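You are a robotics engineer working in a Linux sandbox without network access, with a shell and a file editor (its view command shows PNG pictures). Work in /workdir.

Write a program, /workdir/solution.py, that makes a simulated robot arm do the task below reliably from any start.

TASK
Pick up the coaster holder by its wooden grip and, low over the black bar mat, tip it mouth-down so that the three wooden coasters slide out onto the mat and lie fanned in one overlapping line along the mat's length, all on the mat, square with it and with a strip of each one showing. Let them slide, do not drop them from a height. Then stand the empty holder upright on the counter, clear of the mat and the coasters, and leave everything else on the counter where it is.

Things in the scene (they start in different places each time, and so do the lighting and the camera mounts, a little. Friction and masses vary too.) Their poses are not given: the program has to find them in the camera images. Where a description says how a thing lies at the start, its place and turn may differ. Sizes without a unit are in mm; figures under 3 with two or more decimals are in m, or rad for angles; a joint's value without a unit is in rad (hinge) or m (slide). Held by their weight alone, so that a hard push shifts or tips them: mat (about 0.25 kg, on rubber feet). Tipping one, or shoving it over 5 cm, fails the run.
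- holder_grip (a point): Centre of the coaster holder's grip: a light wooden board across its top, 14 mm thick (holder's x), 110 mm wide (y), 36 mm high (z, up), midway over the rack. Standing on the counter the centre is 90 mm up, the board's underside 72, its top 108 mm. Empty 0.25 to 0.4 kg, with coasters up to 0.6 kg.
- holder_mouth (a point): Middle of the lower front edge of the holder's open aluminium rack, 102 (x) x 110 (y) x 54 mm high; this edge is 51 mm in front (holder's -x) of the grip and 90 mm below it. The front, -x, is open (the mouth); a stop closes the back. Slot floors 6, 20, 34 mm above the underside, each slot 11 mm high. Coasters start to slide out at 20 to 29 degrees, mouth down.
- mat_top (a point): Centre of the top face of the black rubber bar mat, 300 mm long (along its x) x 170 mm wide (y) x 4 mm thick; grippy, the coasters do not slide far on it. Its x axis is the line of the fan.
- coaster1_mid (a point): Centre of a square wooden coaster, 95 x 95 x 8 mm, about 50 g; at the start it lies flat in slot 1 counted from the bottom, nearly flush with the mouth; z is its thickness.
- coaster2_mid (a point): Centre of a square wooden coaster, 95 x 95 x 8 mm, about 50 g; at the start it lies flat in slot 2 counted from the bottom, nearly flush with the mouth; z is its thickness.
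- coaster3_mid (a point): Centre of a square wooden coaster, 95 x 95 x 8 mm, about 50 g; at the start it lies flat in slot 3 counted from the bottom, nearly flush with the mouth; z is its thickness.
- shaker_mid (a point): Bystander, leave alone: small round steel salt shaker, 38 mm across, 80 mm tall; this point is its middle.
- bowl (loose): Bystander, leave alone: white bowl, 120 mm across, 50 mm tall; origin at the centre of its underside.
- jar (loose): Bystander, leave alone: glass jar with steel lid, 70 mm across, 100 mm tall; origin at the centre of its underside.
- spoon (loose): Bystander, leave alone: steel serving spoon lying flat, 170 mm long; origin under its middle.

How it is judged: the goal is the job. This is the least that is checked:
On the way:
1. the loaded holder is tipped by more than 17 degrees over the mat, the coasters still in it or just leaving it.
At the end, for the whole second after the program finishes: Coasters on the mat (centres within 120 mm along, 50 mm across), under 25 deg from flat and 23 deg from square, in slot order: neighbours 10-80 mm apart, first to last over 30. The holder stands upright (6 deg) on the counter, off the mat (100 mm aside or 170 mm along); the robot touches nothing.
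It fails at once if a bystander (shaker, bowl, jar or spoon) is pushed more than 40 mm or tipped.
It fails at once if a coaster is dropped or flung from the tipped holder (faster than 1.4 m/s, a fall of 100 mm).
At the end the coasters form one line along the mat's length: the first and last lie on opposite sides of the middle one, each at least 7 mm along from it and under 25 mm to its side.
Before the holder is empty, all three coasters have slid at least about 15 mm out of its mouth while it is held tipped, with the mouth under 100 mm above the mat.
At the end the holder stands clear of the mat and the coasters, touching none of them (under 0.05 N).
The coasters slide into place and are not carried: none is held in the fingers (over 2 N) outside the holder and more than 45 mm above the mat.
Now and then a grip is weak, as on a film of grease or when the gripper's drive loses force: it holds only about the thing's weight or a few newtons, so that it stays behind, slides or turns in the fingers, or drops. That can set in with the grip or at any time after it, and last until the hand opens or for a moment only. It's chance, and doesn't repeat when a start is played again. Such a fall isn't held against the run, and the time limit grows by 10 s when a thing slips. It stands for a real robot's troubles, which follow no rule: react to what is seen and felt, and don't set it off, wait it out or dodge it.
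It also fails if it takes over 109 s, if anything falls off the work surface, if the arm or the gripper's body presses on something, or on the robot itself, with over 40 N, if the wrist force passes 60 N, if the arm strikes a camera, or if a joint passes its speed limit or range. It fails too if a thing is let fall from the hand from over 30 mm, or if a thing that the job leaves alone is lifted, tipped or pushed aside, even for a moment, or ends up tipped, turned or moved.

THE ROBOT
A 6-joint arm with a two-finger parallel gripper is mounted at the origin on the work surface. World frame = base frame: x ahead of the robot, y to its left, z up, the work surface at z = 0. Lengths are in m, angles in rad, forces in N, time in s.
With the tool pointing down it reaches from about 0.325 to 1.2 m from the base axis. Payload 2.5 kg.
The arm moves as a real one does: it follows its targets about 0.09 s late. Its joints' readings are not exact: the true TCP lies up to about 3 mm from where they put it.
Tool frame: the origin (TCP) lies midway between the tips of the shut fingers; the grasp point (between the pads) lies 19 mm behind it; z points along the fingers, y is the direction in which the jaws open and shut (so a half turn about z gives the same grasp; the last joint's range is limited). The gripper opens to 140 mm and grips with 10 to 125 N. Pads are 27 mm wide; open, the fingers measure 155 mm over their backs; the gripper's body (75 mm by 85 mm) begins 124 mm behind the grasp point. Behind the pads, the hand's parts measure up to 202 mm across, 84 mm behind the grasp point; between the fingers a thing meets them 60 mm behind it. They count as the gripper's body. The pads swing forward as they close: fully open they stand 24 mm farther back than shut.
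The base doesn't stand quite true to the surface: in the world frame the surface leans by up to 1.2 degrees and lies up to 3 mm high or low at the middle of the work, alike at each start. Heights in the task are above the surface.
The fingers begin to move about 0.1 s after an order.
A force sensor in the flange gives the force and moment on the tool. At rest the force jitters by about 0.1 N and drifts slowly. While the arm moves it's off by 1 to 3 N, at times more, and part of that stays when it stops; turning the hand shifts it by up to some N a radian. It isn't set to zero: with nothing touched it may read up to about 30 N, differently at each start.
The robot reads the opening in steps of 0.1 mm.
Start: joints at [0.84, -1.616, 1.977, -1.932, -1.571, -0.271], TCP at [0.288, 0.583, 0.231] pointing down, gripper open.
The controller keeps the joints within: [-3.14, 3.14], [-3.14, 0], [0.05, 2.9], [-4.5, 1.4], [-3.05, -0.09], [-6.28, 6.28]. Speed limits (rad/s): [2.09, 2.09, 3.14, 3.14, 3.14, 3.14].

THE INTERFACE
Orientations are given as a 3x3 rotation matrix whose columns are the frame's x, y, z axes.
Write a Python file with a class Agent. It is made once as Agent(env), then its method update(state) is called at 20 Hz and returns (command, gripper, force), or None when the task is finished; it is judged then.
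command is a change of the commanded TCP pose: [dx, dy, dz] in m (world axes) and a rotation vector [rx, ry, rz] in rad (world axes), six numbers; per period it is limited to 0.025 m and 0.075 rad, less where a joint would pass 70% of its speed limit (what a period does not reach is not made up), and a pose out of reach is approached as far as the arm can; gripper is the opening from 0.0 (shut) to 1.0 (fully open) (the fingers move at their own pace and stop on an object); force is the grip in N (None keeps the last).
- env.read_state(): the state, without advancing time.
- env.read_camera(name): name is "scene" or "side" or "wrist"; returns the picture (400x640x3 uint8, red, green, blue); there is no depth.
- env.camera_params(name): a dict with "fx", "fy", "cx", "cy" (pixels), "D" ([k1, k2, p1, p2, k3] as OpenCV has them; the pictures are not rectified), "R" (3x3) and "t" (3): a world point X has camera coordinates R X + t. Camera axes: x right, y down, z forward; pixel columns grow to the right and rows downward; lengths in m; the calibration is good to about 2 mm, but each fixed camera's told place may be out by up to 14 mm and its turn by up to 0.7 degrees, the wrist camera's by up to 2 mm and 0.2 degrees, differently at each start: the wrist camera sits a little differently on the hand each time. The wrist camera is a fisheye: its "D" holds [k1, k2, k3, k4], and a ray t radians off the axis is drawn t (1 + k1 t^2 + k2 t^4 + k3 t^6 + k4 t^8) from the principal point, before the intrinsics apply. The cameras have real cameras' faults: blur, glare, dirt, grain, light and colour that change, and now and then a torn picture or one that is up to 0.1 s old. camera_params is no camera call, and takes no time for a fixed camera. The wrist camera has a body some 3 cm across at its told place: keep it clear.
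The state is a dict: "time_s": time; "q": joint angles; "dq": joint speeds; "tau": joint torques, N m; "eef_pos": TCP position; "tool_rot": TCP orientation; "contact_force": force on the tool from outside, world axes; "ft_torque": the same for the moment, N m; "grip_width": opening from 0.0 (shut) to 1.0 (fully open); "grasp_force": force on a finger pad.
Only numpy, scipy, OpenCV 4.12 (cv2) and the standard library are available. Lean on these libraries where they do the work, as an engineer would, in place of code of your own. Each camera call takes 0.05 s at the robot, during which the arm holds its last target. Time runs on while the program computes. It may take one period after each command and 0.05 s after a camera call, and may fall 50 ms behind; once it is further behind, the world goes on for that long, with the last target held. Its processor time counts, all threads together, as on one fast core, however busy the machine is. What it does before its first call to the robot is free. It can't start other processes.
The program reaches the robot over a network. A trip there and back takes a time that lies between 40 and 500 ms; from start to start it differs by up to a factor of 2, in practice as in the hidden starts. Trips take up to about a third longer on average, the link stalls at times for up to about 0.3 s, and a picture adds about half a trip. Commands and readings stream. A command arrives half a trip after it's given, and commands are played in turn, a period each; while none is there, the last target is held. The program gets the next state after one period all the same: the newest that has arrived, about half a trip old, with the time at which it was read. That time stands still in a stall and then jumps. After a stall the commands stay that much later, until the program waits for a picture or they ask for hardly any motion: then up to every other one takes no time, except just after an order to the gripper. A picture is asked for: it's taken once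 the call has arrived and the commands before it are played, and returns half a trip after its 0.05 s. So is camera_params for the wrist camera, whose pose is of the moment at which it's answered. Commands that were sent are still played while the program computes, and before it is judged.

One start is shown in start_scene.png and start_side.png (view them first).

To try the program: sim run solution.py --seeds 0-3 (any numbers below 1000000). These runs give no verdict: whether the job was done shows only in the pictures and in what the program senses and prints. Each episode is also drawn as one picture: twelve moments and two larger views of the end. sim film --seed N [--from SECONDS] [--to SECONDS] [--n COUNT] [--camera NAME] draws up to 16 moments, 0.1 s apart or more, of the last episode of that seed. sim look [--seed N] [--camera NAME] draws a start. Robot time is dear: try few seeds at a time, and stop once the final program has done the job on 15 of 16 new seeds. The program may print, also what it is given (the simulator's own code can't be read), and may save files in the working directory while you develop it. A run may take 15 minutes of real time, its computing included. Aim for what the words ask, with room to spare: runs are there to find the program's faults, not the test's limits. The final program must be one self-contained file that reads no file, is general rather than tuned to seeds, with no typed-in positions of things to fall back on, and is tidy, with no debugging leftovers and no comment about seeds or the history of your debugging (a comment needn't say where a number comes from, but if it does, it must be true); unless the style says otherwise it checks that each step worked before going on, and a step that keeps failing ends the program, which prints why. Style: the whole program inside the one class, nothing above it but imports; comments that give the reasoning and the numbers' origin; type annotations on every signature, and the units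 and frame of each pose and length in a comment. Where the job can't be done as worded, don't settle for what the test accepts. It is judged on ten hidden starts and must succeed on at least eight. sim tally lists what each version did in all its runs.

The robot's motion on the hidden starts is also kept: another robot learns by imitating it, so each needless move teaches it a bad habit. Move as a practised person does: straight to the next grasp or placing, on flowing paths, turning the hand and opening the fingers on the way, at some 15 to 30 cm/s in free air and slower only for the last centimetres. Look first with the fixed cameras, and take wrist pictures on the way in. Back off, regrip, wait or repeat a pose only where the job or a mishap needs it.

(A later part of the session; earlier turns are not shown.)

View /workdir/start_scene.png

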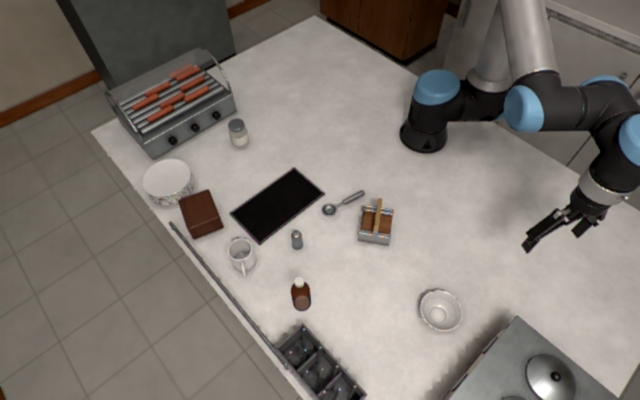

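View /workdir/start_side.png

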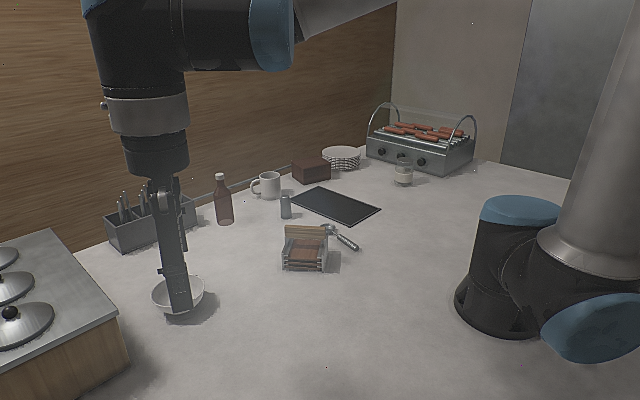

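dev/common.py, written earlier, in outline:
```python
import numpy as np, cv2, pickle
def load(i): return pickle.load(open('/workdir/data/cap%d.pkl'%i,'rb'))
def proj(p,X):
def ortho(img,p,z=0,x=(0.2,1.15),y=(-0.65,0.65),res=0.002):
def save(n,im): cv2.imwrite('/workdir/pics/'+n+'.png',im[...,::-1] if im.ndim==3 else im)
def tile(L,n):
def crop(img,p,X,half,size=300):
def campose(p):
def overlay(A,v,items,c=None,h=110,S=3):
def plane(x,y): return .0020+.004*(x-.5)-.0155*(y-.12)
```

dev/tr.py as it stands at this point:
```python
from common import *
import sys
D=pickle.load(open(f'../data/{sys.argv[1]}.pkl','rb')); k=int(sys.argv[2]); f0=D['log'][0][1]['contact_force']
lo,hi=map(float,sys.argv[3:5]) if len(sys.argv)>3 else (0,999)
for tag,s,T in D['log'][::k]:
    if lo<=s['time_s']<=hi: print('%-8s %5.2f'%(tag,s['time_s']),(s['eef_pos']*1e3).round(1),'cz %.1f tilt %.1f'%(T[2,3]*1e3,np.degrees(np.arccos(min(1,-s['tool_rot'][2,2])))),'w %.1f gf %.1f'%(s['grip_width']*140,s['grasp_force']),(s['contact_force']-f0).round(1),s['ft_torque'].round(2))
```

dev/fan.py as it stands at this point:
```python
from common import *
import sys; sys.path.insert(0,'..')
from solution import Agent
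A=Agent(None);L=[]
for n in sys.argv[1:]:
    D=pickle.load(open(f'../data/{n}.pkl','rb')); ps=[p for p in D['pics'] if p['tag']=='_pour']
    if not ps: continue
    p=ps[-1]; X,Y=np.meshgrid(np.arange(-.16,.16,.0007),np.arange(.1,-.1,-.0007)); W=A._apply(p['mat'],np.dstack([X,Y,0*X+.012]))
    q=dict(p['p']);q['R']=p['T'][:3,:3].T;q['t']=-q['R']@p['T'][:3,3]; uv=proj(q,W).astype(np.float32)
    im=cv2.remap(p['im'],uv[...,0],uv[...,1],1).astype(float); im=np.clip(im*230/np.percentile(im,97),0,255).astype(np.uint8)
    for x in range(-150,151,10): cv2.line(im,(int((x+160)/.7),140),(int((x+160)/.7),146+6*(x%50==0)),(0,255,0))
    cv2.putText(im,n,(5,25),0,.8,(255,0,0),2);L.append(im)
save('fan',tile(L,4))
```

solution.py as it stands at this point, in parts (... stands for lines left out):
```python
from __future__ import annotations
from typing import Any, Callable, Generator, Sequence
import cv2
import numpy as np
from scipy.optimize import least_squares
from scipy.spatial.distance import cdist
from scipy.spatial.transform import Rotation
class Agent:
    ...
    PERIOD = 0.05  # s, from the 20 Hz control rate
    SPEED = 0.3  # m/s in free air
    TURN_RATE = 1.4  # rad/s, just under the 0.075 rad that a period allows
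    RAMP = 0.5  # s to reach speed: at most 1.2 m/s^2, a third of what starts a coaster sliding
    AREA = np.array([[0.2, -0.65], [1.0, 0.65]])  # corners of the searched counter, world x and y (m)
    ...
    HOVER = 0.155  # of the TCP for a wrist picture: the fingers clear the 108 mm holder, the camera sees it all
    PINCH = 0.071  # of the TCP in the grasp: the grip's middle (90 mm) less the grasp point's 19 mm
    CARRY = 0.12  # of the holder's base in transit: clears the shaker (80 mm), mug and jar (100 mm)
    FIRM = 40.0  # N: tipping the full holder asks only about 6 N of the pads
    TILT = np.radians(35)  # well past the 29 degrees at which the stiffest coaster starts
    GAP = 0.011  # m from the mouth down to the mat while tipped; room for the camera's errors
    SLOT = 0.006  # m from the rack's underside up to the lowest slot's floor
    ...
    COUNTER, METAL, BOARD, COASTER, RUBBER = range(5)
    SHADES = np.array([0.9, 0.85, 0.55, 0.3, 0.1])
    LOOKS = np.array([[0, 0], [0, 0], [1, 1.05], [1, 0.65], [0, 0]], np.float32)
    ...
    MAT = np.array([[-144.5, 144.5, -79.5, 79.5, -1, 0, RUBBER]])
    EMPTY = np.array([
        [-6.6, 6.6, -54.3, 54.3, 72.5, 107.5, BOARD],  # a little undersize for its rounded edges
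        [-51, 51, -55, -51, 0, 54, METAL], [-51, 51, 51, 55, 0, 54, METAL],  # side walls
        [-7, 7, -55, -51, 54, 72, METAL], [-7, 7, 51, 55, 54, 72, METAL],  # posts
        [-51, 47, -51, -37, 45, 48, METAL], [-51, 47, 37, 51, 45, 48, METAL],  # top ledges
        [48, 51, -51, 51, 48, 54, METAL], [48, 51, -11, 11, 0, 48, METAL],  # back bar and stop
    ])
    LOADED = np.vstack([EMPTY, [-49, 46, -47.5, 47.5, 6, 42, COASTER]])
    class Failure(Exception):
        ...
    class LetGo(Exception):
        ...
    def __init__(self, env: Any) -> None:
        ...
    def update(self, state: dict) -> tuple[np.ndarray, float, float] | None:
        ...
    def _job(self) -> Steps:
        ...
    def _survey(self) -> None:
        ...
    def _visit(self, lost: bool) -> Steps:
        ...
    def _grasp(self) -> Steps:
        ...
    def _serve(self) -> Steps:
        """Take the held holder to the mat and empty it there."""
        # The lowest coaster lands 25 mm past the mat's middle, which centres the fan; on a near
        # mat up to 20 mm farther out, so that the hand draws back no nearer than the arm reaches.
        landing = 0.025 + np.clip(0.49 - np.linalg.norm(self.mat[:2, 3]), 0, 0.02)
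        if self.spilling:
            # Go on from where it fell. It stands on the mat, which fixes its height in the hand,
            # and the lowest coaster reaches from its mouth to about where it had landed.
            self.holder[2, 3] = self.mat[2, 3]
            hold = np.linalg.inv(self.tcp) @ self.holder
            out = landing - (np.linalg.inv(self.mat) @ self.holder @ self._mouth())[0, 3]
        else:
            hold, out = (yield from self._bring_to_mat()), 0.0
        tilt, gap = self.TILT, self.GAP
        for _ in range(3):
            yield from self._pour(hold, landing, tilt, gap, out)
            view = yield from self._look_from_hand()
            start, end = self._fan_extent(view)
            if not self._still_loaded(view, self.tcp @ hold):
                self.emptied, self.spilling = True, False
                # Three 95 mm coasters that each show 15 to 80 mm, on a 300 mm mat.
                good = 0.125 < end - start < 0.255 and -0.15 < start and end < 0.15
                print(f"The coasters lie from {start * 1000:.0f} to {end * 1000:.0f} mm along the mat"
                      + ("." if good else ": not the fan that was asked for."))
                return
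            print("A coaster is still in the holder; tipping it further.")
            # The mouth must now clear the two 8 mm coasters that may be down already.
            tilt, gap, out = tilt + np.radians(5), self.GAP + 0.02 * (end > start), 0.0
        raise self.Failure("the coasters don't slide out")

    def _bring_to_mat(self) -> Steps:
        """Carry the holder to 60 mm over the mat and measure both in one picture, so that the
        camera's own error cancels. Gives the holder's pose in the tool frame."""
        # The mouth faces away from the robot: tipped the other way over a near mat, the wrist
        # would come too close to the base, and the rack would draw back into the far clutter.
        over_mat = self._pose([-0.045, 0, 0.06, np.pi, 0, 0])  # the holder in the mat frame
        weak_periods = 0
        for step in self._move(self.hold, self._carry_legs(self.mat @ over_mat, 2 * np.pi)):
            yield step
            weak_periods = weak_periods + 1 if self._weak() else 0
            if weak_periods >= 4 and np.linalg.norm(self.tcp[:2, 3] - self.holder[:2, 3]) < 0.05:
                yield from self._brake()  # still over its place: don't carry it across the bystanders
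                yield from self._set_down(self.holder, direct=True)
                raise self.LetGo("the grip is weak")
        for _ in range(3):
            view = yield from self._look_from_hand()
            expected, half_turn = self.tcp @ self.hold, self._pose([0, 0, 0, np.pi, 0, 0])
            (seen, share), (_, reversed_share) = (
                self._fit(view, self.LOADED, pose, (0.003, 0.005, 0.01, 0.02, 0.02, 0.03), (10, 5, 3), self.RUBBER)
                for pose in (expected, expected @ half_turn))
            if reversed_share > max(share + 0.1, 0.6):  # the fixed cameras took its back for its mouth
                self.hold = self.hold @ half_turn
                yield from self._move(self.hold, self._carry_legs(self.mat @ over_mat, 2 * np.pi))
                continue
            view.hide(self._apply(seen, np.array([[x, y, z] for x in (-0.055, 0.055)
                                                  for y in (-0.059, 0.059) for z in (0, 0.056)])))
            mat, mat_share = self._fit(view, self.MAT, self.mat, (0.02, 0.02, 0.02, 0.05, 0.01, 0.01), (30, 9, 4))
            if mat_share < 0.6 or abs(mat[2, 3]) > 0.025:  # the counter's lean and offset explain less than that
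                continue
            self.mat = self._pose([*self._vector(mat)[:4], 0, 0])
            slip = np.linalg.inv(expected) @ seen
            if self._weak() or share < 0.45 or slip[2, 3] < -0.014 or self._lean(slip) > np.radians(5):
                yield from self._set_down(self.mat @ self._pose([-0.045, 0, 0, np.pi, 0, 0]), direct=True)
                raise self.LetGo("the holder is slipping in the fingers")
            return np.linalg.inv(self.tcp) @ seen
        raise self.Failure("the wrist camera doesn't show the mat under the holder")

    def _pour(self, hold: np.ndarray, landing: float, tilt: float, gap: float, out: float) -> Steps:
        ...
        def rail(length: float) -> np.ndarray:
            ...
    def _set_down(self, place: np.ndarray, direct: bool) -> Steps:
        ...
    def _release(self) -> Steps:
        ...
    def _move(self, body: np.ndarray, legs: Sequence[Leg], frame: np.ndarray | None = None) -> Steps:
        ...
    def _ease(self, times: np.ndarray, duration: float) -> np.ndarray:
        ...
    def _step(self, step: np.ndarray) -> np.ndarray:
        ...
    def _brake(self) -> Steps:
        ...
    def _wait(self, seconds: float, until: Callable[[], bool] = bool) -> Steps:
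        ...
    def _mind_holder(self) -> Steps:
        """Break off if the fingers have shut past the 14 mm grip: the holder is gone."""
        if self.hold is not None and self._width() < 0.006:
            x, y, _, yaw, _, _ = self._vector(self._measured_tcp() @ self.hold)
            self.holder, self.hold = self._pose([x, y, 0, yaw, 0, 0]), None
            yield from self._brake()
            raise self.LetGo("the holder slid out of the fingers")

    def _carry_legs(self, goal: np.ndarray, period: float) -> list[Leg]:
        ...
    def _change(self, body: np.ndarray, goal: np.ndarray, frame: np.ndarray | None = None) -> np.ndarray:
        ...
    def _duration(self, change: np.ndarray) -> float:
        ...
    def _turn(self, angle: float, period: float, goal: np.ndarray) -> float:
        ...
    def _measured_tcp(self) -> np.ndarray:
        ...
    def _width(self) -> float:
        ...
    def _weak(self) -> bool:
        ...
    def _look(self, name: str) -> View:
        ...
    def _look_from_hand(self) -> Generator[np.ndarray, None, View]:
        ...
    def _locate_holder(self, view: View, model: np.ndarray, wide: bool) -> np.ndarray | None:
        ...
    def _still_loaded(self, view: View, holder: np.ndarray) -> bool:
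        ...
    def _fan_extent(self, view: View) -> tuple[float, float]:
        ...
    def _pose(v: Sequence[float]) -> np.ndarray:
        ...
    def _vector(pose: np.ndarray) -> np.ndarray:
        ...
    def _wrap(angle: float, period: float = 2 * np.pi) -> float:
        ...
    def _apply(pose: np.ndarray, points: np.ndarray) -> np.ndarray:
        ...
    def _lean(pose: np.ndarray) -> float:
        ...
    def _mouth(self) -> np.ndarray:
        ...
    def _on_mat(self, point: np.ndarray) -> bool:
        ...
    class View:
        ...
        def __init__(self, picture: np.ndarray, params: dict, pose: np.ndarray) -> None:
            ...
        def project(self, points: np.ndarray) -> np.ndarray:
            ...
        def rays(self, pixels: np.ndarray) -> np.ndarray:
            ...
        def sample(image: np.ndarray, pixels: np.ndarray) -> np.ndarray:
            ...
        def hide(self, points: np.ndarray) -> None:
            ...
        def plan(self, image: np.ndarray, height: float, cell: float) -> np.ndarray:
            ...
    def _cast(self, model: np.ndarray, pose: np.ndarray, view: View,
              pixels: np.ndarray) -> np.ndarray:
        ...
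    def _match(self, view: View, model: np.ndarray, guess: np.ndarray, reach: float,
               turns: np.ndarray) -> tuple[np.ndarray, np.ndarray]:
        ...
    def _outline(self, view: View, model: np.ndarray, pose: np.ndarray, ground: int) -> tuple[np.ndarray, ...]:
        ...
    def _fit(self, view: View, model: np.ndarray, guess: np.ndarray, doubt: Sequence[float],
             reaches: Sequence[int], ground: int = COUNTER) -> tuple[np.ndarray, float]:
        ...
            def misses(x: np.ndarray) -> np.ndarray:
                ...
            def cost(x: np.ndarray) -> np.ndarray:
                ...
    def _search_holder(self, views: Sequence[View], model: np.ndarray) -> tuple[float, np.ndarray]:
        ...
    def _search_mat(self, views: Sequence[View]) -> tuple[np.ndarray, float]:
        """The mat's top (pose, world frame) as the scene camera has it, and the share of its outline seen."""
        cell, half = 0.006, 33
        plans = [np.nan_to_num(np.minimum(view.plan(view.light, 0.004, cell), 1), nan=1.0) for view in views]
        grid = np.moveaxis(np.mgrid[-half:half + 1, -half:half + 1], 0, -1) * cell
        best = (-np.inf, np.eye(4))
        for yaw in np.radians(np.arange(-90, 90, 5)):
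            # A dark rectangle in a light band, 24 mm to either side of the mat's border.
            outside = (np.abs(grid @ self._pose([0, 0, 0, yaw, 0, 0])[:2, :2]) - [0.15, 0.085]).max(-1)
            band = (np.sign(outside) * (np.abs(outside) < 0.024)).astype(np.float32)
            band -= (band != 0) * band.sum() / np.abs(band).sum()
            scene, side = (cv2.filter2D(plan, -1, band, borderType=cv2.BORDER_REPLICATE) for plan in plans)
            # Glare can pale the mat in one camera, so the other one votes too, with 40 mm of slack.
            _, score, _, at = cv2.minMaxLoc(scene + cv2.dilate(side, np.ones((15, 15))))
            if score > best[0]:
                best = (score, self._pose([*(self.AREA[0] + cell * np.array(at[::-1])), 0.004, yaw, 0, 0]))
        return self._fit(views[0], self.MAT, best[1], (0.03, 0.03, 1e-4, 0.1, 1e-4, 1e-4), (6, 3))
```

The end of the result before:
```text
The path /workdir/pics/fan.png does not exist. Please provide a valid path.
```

```bash
cd /workdir/dev; cat > ed.py <<'E'
s=open('/workdir/solution.py').read()
def rep(a,b):
    global s
    assert s.count(a)==1,(s.count(a),a)
    s=s.replace(a,b)
def done(): open('/workdir/solution.py','w').write(s)
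E
python3 - <<'E'
from ed import *
rep('''            self.holder, self.hold = self._pose([x, y, 0, yaw, 0, 0]), None
            yield from self._brake()
''','''            yield from self._brake()
            self.holder, self.hold = self._pose([x, y, 0, yaw, 0, 0]), None
''')
rep('''        return self._fit(views[0], self.MAT, best[1], (0.03, 0.03, 1e-4, 0.1, 1e-4, 1e-4), (6, 3))
''','''        # From this far the rim merges with the black, so let the size go free (as a height),
        # and slide the result back along the line of sight to the counter.
        mat, share = self._fit(views[0], self.MAT, best[1], (0.03, 0.03, 0.05, 0.1, 1e-4, 1e-4), (6, 3))
        sight = mat[:3, 3] - views[0].eye
        mat[:3, 3] += sight * (0.004 - mat[2, 3]) / sight[2]
        return mat, share
''')
done()
E
cat > t4.py <<'E'
from common import *
import sys; sys.path.insert(0,'..')
from solution import Agent
A=Agent(None);L=[];L2=[]
for n in sys.argv[1:]:
    D=pickle.load(open(f'../data/{n}.pkl','rb')); 
    ps=[p for p in D['pics'] if p['tag'] in('_visit','approach')]; p=ps[0]; v=wview(A,p); A.holder=p.get('holder',p.get('guess')); A.mat=np.eye(4)
    h=A._locate_holder(v,A.LOADED,False); sh=A._fit(v,A.LOADED,h,[1e-5]*6,(3,))[1]
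    L.append(overlay(A,v,[(A.LOADED,h)],h[:3,3]+[0,0,.08],105,3))
    zg=[s['eef_pos'][2] for t,s,_ in D['log'] if s['grasp_force']>30][0]
    p=[p for p in D['pics'] if p['tag'] in('_bring_to_mat','carry')][0]; v=wview(A,p); G=p.get('hold',p.get('G'))
    r=[A._fit(v,A.LOADED,p['tcp']@G@A._pose([0,0,0,f,0,0]),(0.003, 0.005, 0.01, 0.02, 0.02, 0.03),(10,5,3),A.RUBBER) for f in(0,np.pi)]; s=r[0][0]
    L2.append(overlay(A,v,[(A.LOADED,s,A.RUBBER)],s[:3,3]+[0,0,.09],126,2 ));L2[-1]=cv2.resize(L2[-1],(630,630))
    v.hide(A._apply(s,np.array([[x,y,z] for x in(-.055,.055) for y in(-.059,.059) for z in(0,.056)])))
    m,ms=A._fit(v,A.MAT,p['mat'],(0.02, 0.02, 0.02, 0.05, 0.01, 0.01), (30, 9, 4))
    e=(s[2,3]-(p['tcp'][2,3]-zg+plane(*h[:2,3])))*1e3; em=(m[2,3]-plane(*m[:2,3])-.004)*1e3
    print(n,'hover zerr %.1f sh %.2f | inhand err %.1f sh %.2f flip %.2f lean %.1f| mat %.1f sh %.2f | gap err %.1f'%((h[2,3]-plane(*h[:2,3]))*1e3,sh,e,r[0][1],r[1][1],np.degrees(A._lean(s)),em,ms,em-e))
save('w',tile(L[:6],3)); save('w2',tile(L2[:6],3))
E
python3 t4.py a6 a8 a0 a5 a1 a2 run3 run4; python3 fan.py a0 a1 a2 a5 a6 a8
```

View /workdir/pics/w.png

View /workdir/pics/w2.png

View /workdir/pics/fan.png

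```text
a6 hover zerr -4.5 sh 0.47 | inhand err 6.3 sh 0.74 flip 0.67 lean 1.3| mat 1.0 sh 1.00 | gap err -5.3
a8 hover zerr -6.2 sh 0.60 | inhand err 0.3 sh 0.88 flip 0.65 lean 0.4| mat -0.1 sh 1.00 | gap err -0.4
a0 hover zerr -5.4 sh 0.68 | inhand err 2.6 sh 0.69 flip 0.56 lean 1.0| mat -0.3 sh 1.00 | gap err -2.9
a5 hover zerr -1.5 sh 0.82 | inhand err -0.6 sh 0.75 flip 0.63 lean 0.6| mat -1.0 sh 1.00 | gap err -0.5
a1 hover zerr 0.2 sh 0.75 | inhand err 2.4 sh 0.83 flip 0.53 lean 0.5| mat -0.1 sh 1.00 | gap err -2.5
a2 hover zerr -4.3 sh 0.81 | inhand err -0.8 sh 0.80 flip 0.65 lean 0.6| mat -0.3 sh 1.00 | gap err 0.5
run3 hover zerr -1.4 sh 0.79 | inhand err -1.6 sh 0.85 flip 0.69 lean 1.1| mat 0.6 sh 1.00 | gap err 2.2
run4 hover zerr -5.2 sh 0.71 | inhand err -1.9 sh 0.82 flip 0.70 lean 0.9| mat -1.2 sh 1.00 | gap err 0.7
```

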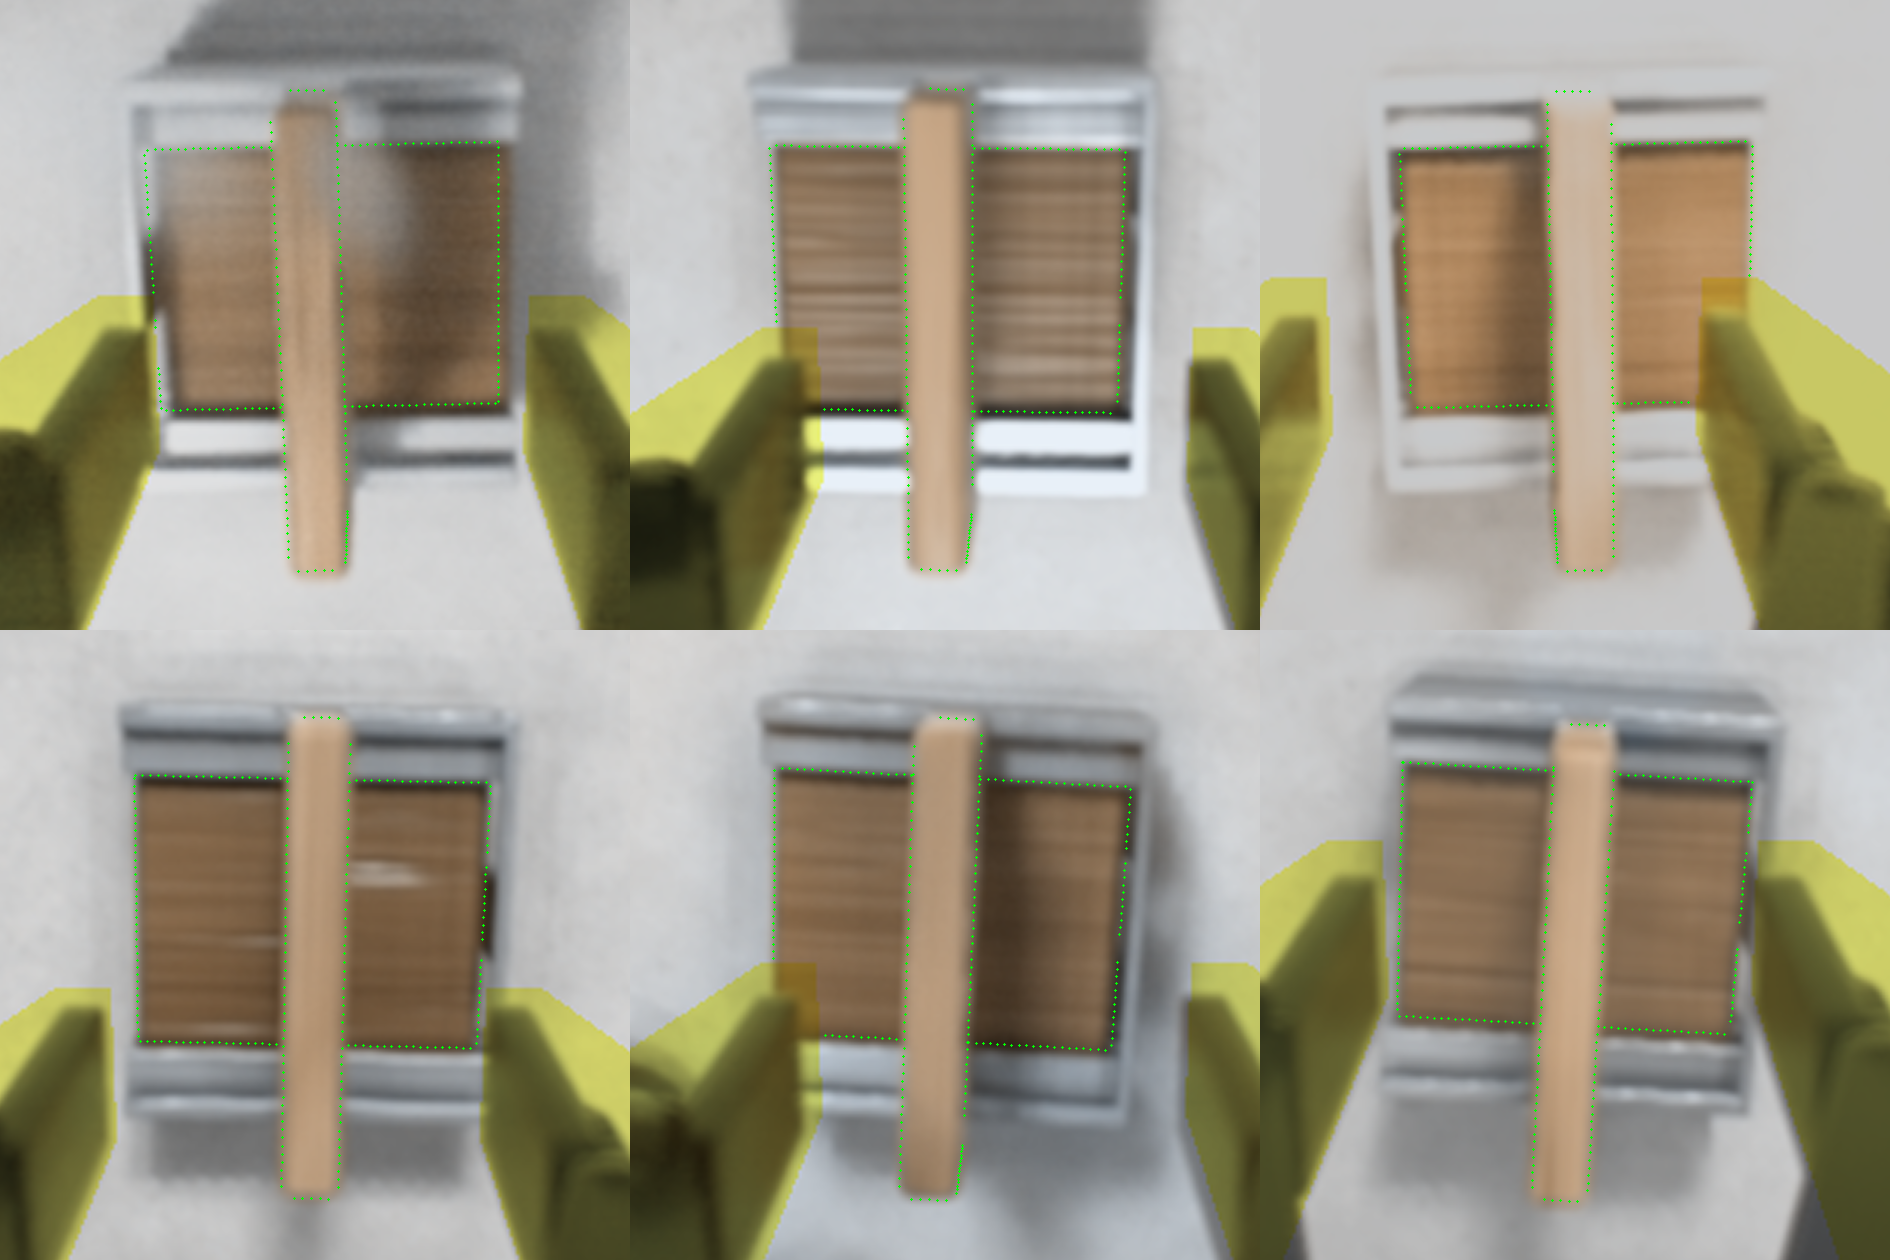

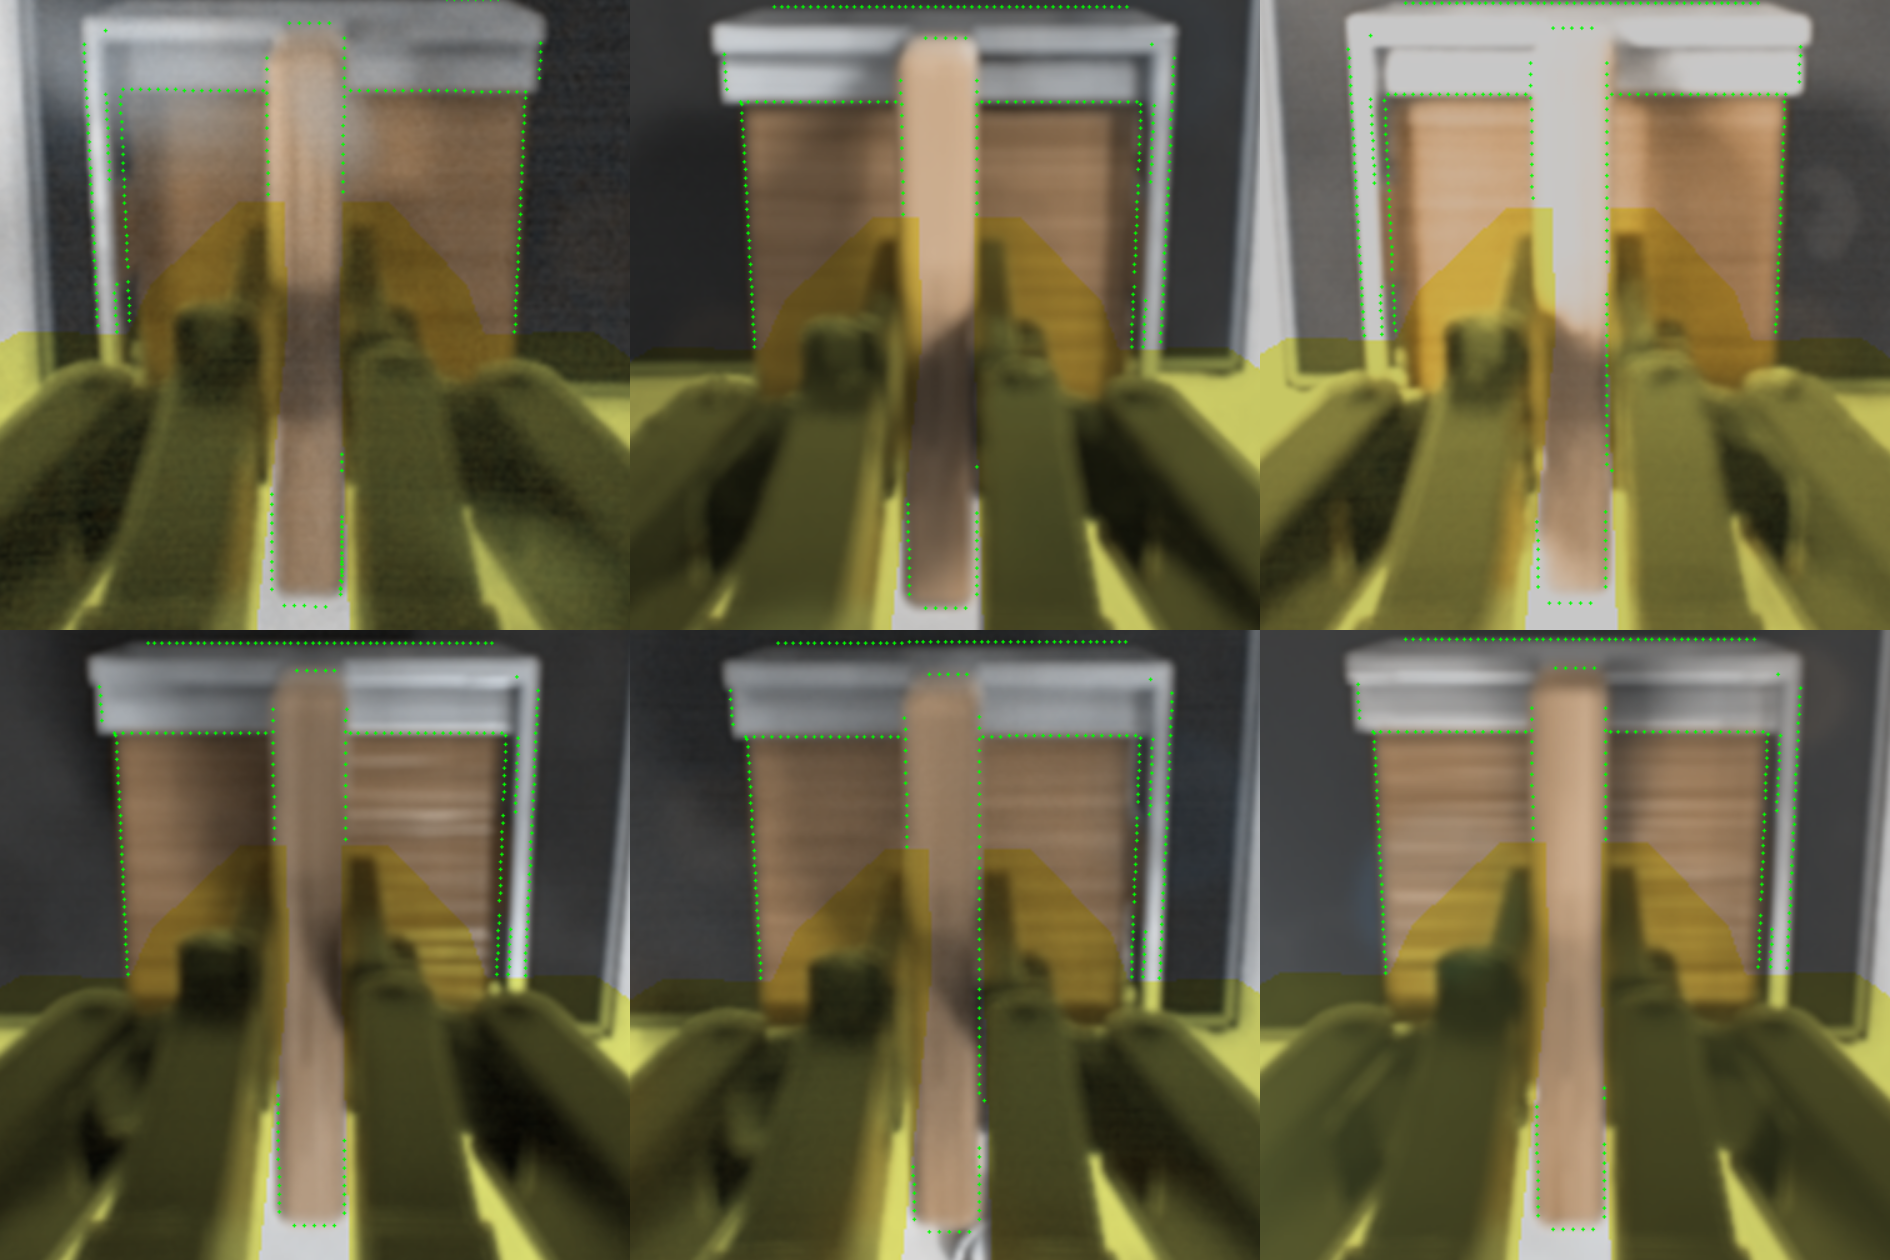

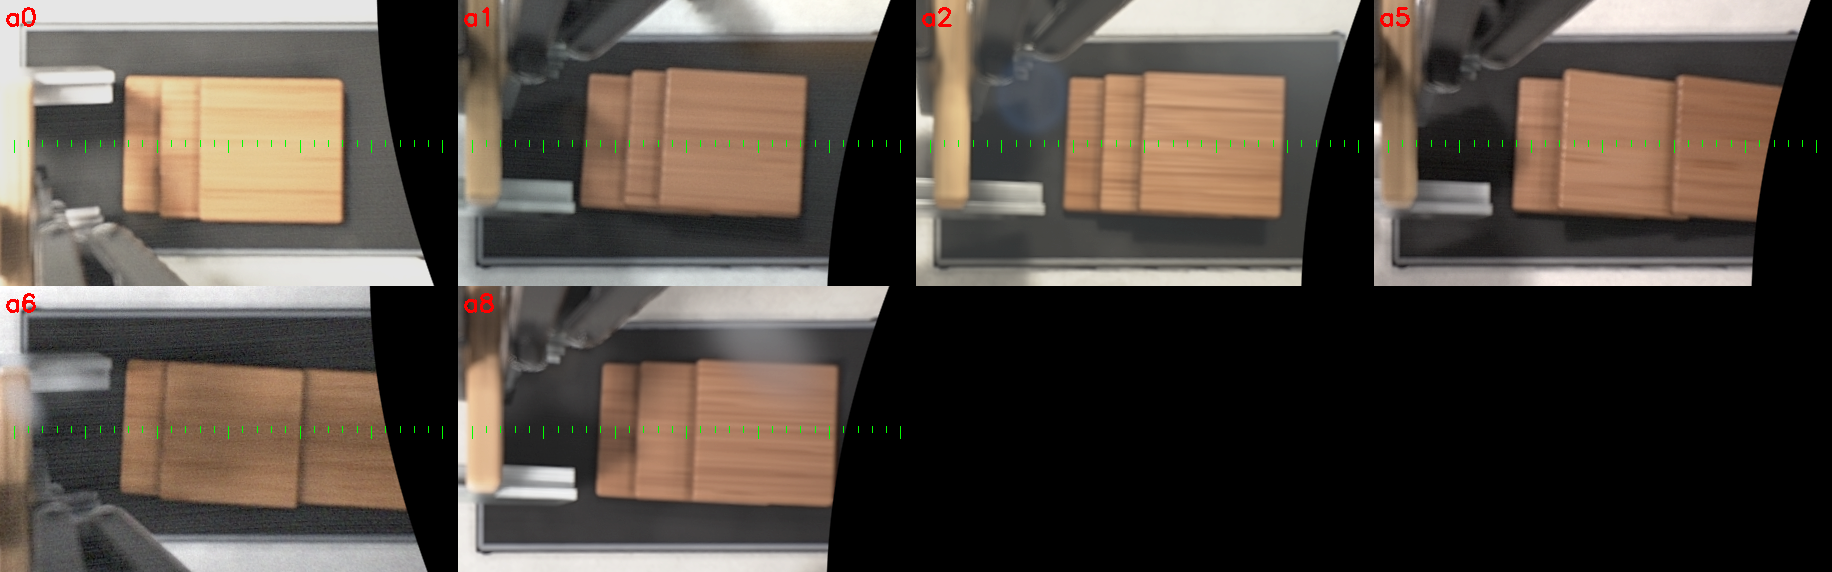

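```bash
cd /workdir/dev; python3 tr.py a6 1 | grep _pour | sed -n '14,60p' | cut -c1-100;  python3 tr.py a5 1 | grep _pour | sed -n '20p;40p'
```

```text
_pour    10.68 [568.5 246.  122.8] cz 87.5 tilt 0.2 w 13.0 gf 39.2 [-1.  -0.3 -4.1] [0.45 0.1  0.28]
_pour    10.72 [566.3 245.3 117.6] cz 87.4 tilt 0.3 w 13.0 gf 39.2 [-1.2  0.1 -4.6] [0.44 0.14 0.28]
_pour    10.78 [563.9 244.4 111.8] cz 88.1 tilt 0.5 w 13.0 gf 39.2 [-1.8 -0.5 -5.1] [0.41 0.2  0.28]
_pour    10.82 [561.5 243.5 105.8] cz 89.4 tilt 1.0 w 13.0 gf 39.2 [-2.2 -0.1 -5.2] [0.4  0.22 0.27]
_pour    10.88 [559.5 242.5 100.1] cz 90.8 tilt 1.9 w 13.0 gf 39.1 [-2.7 -0.5 -4.8] [0.39 0.23 0.27]
_pour    10.93 [558.2 241.5  95.2] cz 92.1 tilt 3.1 w 13.0 gf 39.1 [-3.1  0.3 -4.4] [0.37 0.18 0.26]
_pour    10.96 [557.9 240.9  92.5] cz 93.1 tilt 4.2 w 13.0 gf 39.1 [-3.7  0.4 -4.7] [0.41 0.19 0.25]
_pour    11.03 [558.4 239.8  88.9] cz 93.9 tilt 6.8 w 13.0 gf 39.1 [-4.3  0.9 -3.8] [ 0.39 -0.02  0.
_pour    11.07 [559.5 239.3  87.7] cz 94.4 tilt 8.7 w 13.0 gf 39.1 [-4.1  0.6 -4.8] [ 0.38 -0.1   0.
_pour    11.12 [562.4 238.6  87.2] cz 94.8 tilt 11.8 w 13.0 gf 39.1 [-3.3  0.2 -4.2] [ 0.4  -0.39  0
_pour    11.16 [564.9 238.2  87.4] cz 95.0 tilt 13.7 w 13.0 gf 39.0 [-2.   0.2 -4. ] [ 0.39 -0.54  0
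_pour    11.22 [571.  237.6  88.9] cz 95.1 tilt 17.5 w 13.0 gf 39.0 [-2.5  0.3 -4.2] [ 0.4  -0.86  0
_pour    11.28 [576.5 237.1  90.2] cz 95.2 tilt 20.5 w 13.0 gf 39.0 [-3.5 -0.8 -3.3] [ 0.39 -1.06  0
_pour    11.32 [582.6 236.6  91.6] cz 95.2 tilt 23.4 w 13.0 gf 39.0 [-2.1  0.4 -3.5] [ 0.39 -1.28  0
_pour    11.38 [588.8 236.   92.7] cz 95.2 tilt 26.2 w 13.0 gf 39.0 [-2.1  0.4 -4.6] [ 0.42 -1.47  0
_pour    11.43 [594.8 235.5  93.4] cz 95.2 tilt 28.7 w 13.0 gf 39.1 [-2.3  0.7 -4.3] [ 0.4  -1.65 -0
_pour    11.47 [600.2 235.   93.9] cz 95.2 tilt 30.9 w 13.0 gf 39.1 [-1.6  0.2 -3.2] [ 0.4  -1.8  -0
_pour    11.51 [603.4 234.8  94.1] cz 95.2 tilt 32.1 w 13.0 gf 39.2 [-0.9  0.  -3.3] [ 0.42 -1.86 -0
_pour    11.57 [607.9 234.4  94.3] cz 95.2 tilt 33.8 w 13.0 gf 39.2 [-1.1 -0.  -3.5] [ 0.42 -1.9  -0
_pour    11.62 [610.9 234.1  94.6] cz 95.3 tilt 34.9 w 13.0 gf 39.4 [-1.9 -0.5 -0.5] [ 0.32 -1.13 -0
_pour    11.68 [612.4 234.   94.7] cz 95.6 tilt 35.4 w 13.0 gf 39.5 [-2.3 -0.7  0.8] [ 0.36 -0.87 -0
_pour    11.71 [612.9 234.   94.7] cz 96.2 tilt 35.6 w 13.0 gf 39.5 [-2.2  0.1  1.5] [ 0.39 -0.82 -0
_pour    11.77 [613.2 234.   94.9] cz 97.1 tilt 35.8 w 13.0 gf 39.5 [-2.9  0.   1.1] [ 0.29 -0.78 -0
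_pour    11.82 [613.3 234.   95. ] cz 98.3 tilt 35.8 w 13.0 gf 39.4 [-3.1 -0.3  0.2] [ 0.22 -1.07 -0
_pour    11.88 [613.3 234.   95. ] cz 99.8 tilt 35.8 w 13.0 gf 39.4 [-2.7 -0.3 -0.4] [ 0.2  -1.26 -0
_pour    11.92 [613.3 234.   95. ] cz 101.5 tilt 35.8 w 13.0 gf 39.3 [-2.4 -0.4 -0.7] [ 0.2  -1.45 -
_pour    11.97 [613.2 234.   95.1] cz 103.4 tilt 35.8 w 13.0 gf 39.2 [-2.3 -0.2 -1.4] [ 0.22 -1.73 -
_pour    12.03 [613.1 234.1  95.2] cz 105.4 tilt 35.8 w 13.0 gf 39.2 [-1.9  0.3 -2.4] [ 0.37 -1.91 -
_pour    12.07 [612.7 234.1  95.4] cz 107.4 tilt 35.8 w 13.0 gf 39.3 [-2.5  0.3 -2.8] [ 0.43 -1.88 -
_pour    12.12 [611.7 234.2  96. ] cz 109.4 tilt 35.8 w 13.0 gf 39.3 [-2.2  0.  -3. ] [ 0.42 -1.85 -
_pour    12.18 [610.6 234.3  96.7] cz 111.4 tilt 35.8 w 13.0 gf 39.3 [-1.8  0.1 -3.1] [ 0.43 -1.82 -
_pour    12.22 [609.3 234.4  97.6] cz 113.3 tilt 35.8 w 13.0 gf 39.3 [-2.1  0.3 -3.1] [ 0.43 -1.81 -
_pour    12.22 [609.  234.4  97.9] cz 115.0 tilt 35.8 w 13.0 gf 39.3 [-2.   0.3 -2.9] [ 0.42 -1.82 -
_pour    12.22 [609.  234.4  97.9] cz 116.3 tilt 35.8 w 13.0 gf 39.3 [-2.   0.3 -2.9] [ 0.42 -1.82 -
_pour    12.22 [609.  234.4  97.9] cz 117.2 tilt 35.8 w 13.0 gf 39.3 [-2.   0.3 -2.9] [ 0.42 -1.82 -
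_pour    12.43 [599.2 235.2 104.8] cz 117.6 tilt 35.8 w 13.0 gf 39.3 [-2.2  0.5 -2.9] [ 0.45 -1.78 -
_pour    12.47 [597.2 235.4 106.2] cz 117.6 tilt 35.8 w 13.0 gf 39.4 [-3.1  0.8 -1.9] [ 0.48 -1.47 -
_pour    12.53 [596.1 235.5 107.1] cz 117.1 tilt 35.8 w 13.0 gf 39.3 [-2.2  0.4 -2.5] [ 0.45 -1.66 -
_pour    12.57 [595.5 235.5 107.5] cz 116.3 tilt 35.8 w 13.0 gf 39.3 [-0.9 -0.  -3.6] [ 0.41 -2.03 -
_pour    12.62 [593.5 235.6 108.7] cz 115.3 tilt 35.8 w 13.0 gf 39.3 [-1.1 -0.4 -3.7] [ 0.41 -1.88 -
_pour    12.68 [591.  235.8 110.5] cz 114.1 tilt 35.8 w 13.0 gf 39.3 [-2.4  0.3 -2.9] [ 0.44 -1.78 -
_pour    12.72 [588.3 236.1 112.3] cz 112.9 tilt 35.8 w 13.0 gf 39.3 [-2.9  0.3 -3.1] [ 0.46 -1.76 -
_pour    12.78 [585.6 236.3 114. ] cz 111.7 tilt 35.7 w 13.0 gf 39.3 [-1.7 -0.2 -3. ] [ 0.44 -1.77 -
_pour    12.82 [582.6 236.5 115.4] cz 110.4 tilt 35.5 w 13.0 gf 39.4 [-2.1  0.9 -3.2] [ 0.46 -1.78 -
_pour    12.87 [580.  236.7 116.3] cz 109.1 tilt 35.2 w 13.0 gf 39.3 [-2.7  0.8 -3. ] [ 0.45 -1.79 -
_pour    12.93 [575.9 237.1 117. ] cz 107.7 tilt 34.6 w 13.0 gf 39.3 [-1.9  0.1 -2.9] [ 0.44 -1.77 -
_pour    12.97 [571.9 237.4 117.1] cz 106.4 tilt 33.9 w 13.0 gf 39.4 [-1.3 -0.1 -2.9] [ 0.43 -1.75 -
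_pour     9.99 [ 520.4 -248.3  102.9] cz 107.7 tilt 6.4 w 12.8 gf 39.1 [ 1.4 -4.1 -5.9] [-1.38 -0.53 -0.7 ]
_pour    11.01 [ 577.5 -255.7  109. ] cz 117.2 tilt 34.7 w 12.8 gf 39.4 [ 5.1 -4.8 -6. ] [-1.85 -2.96 -0.05]
```

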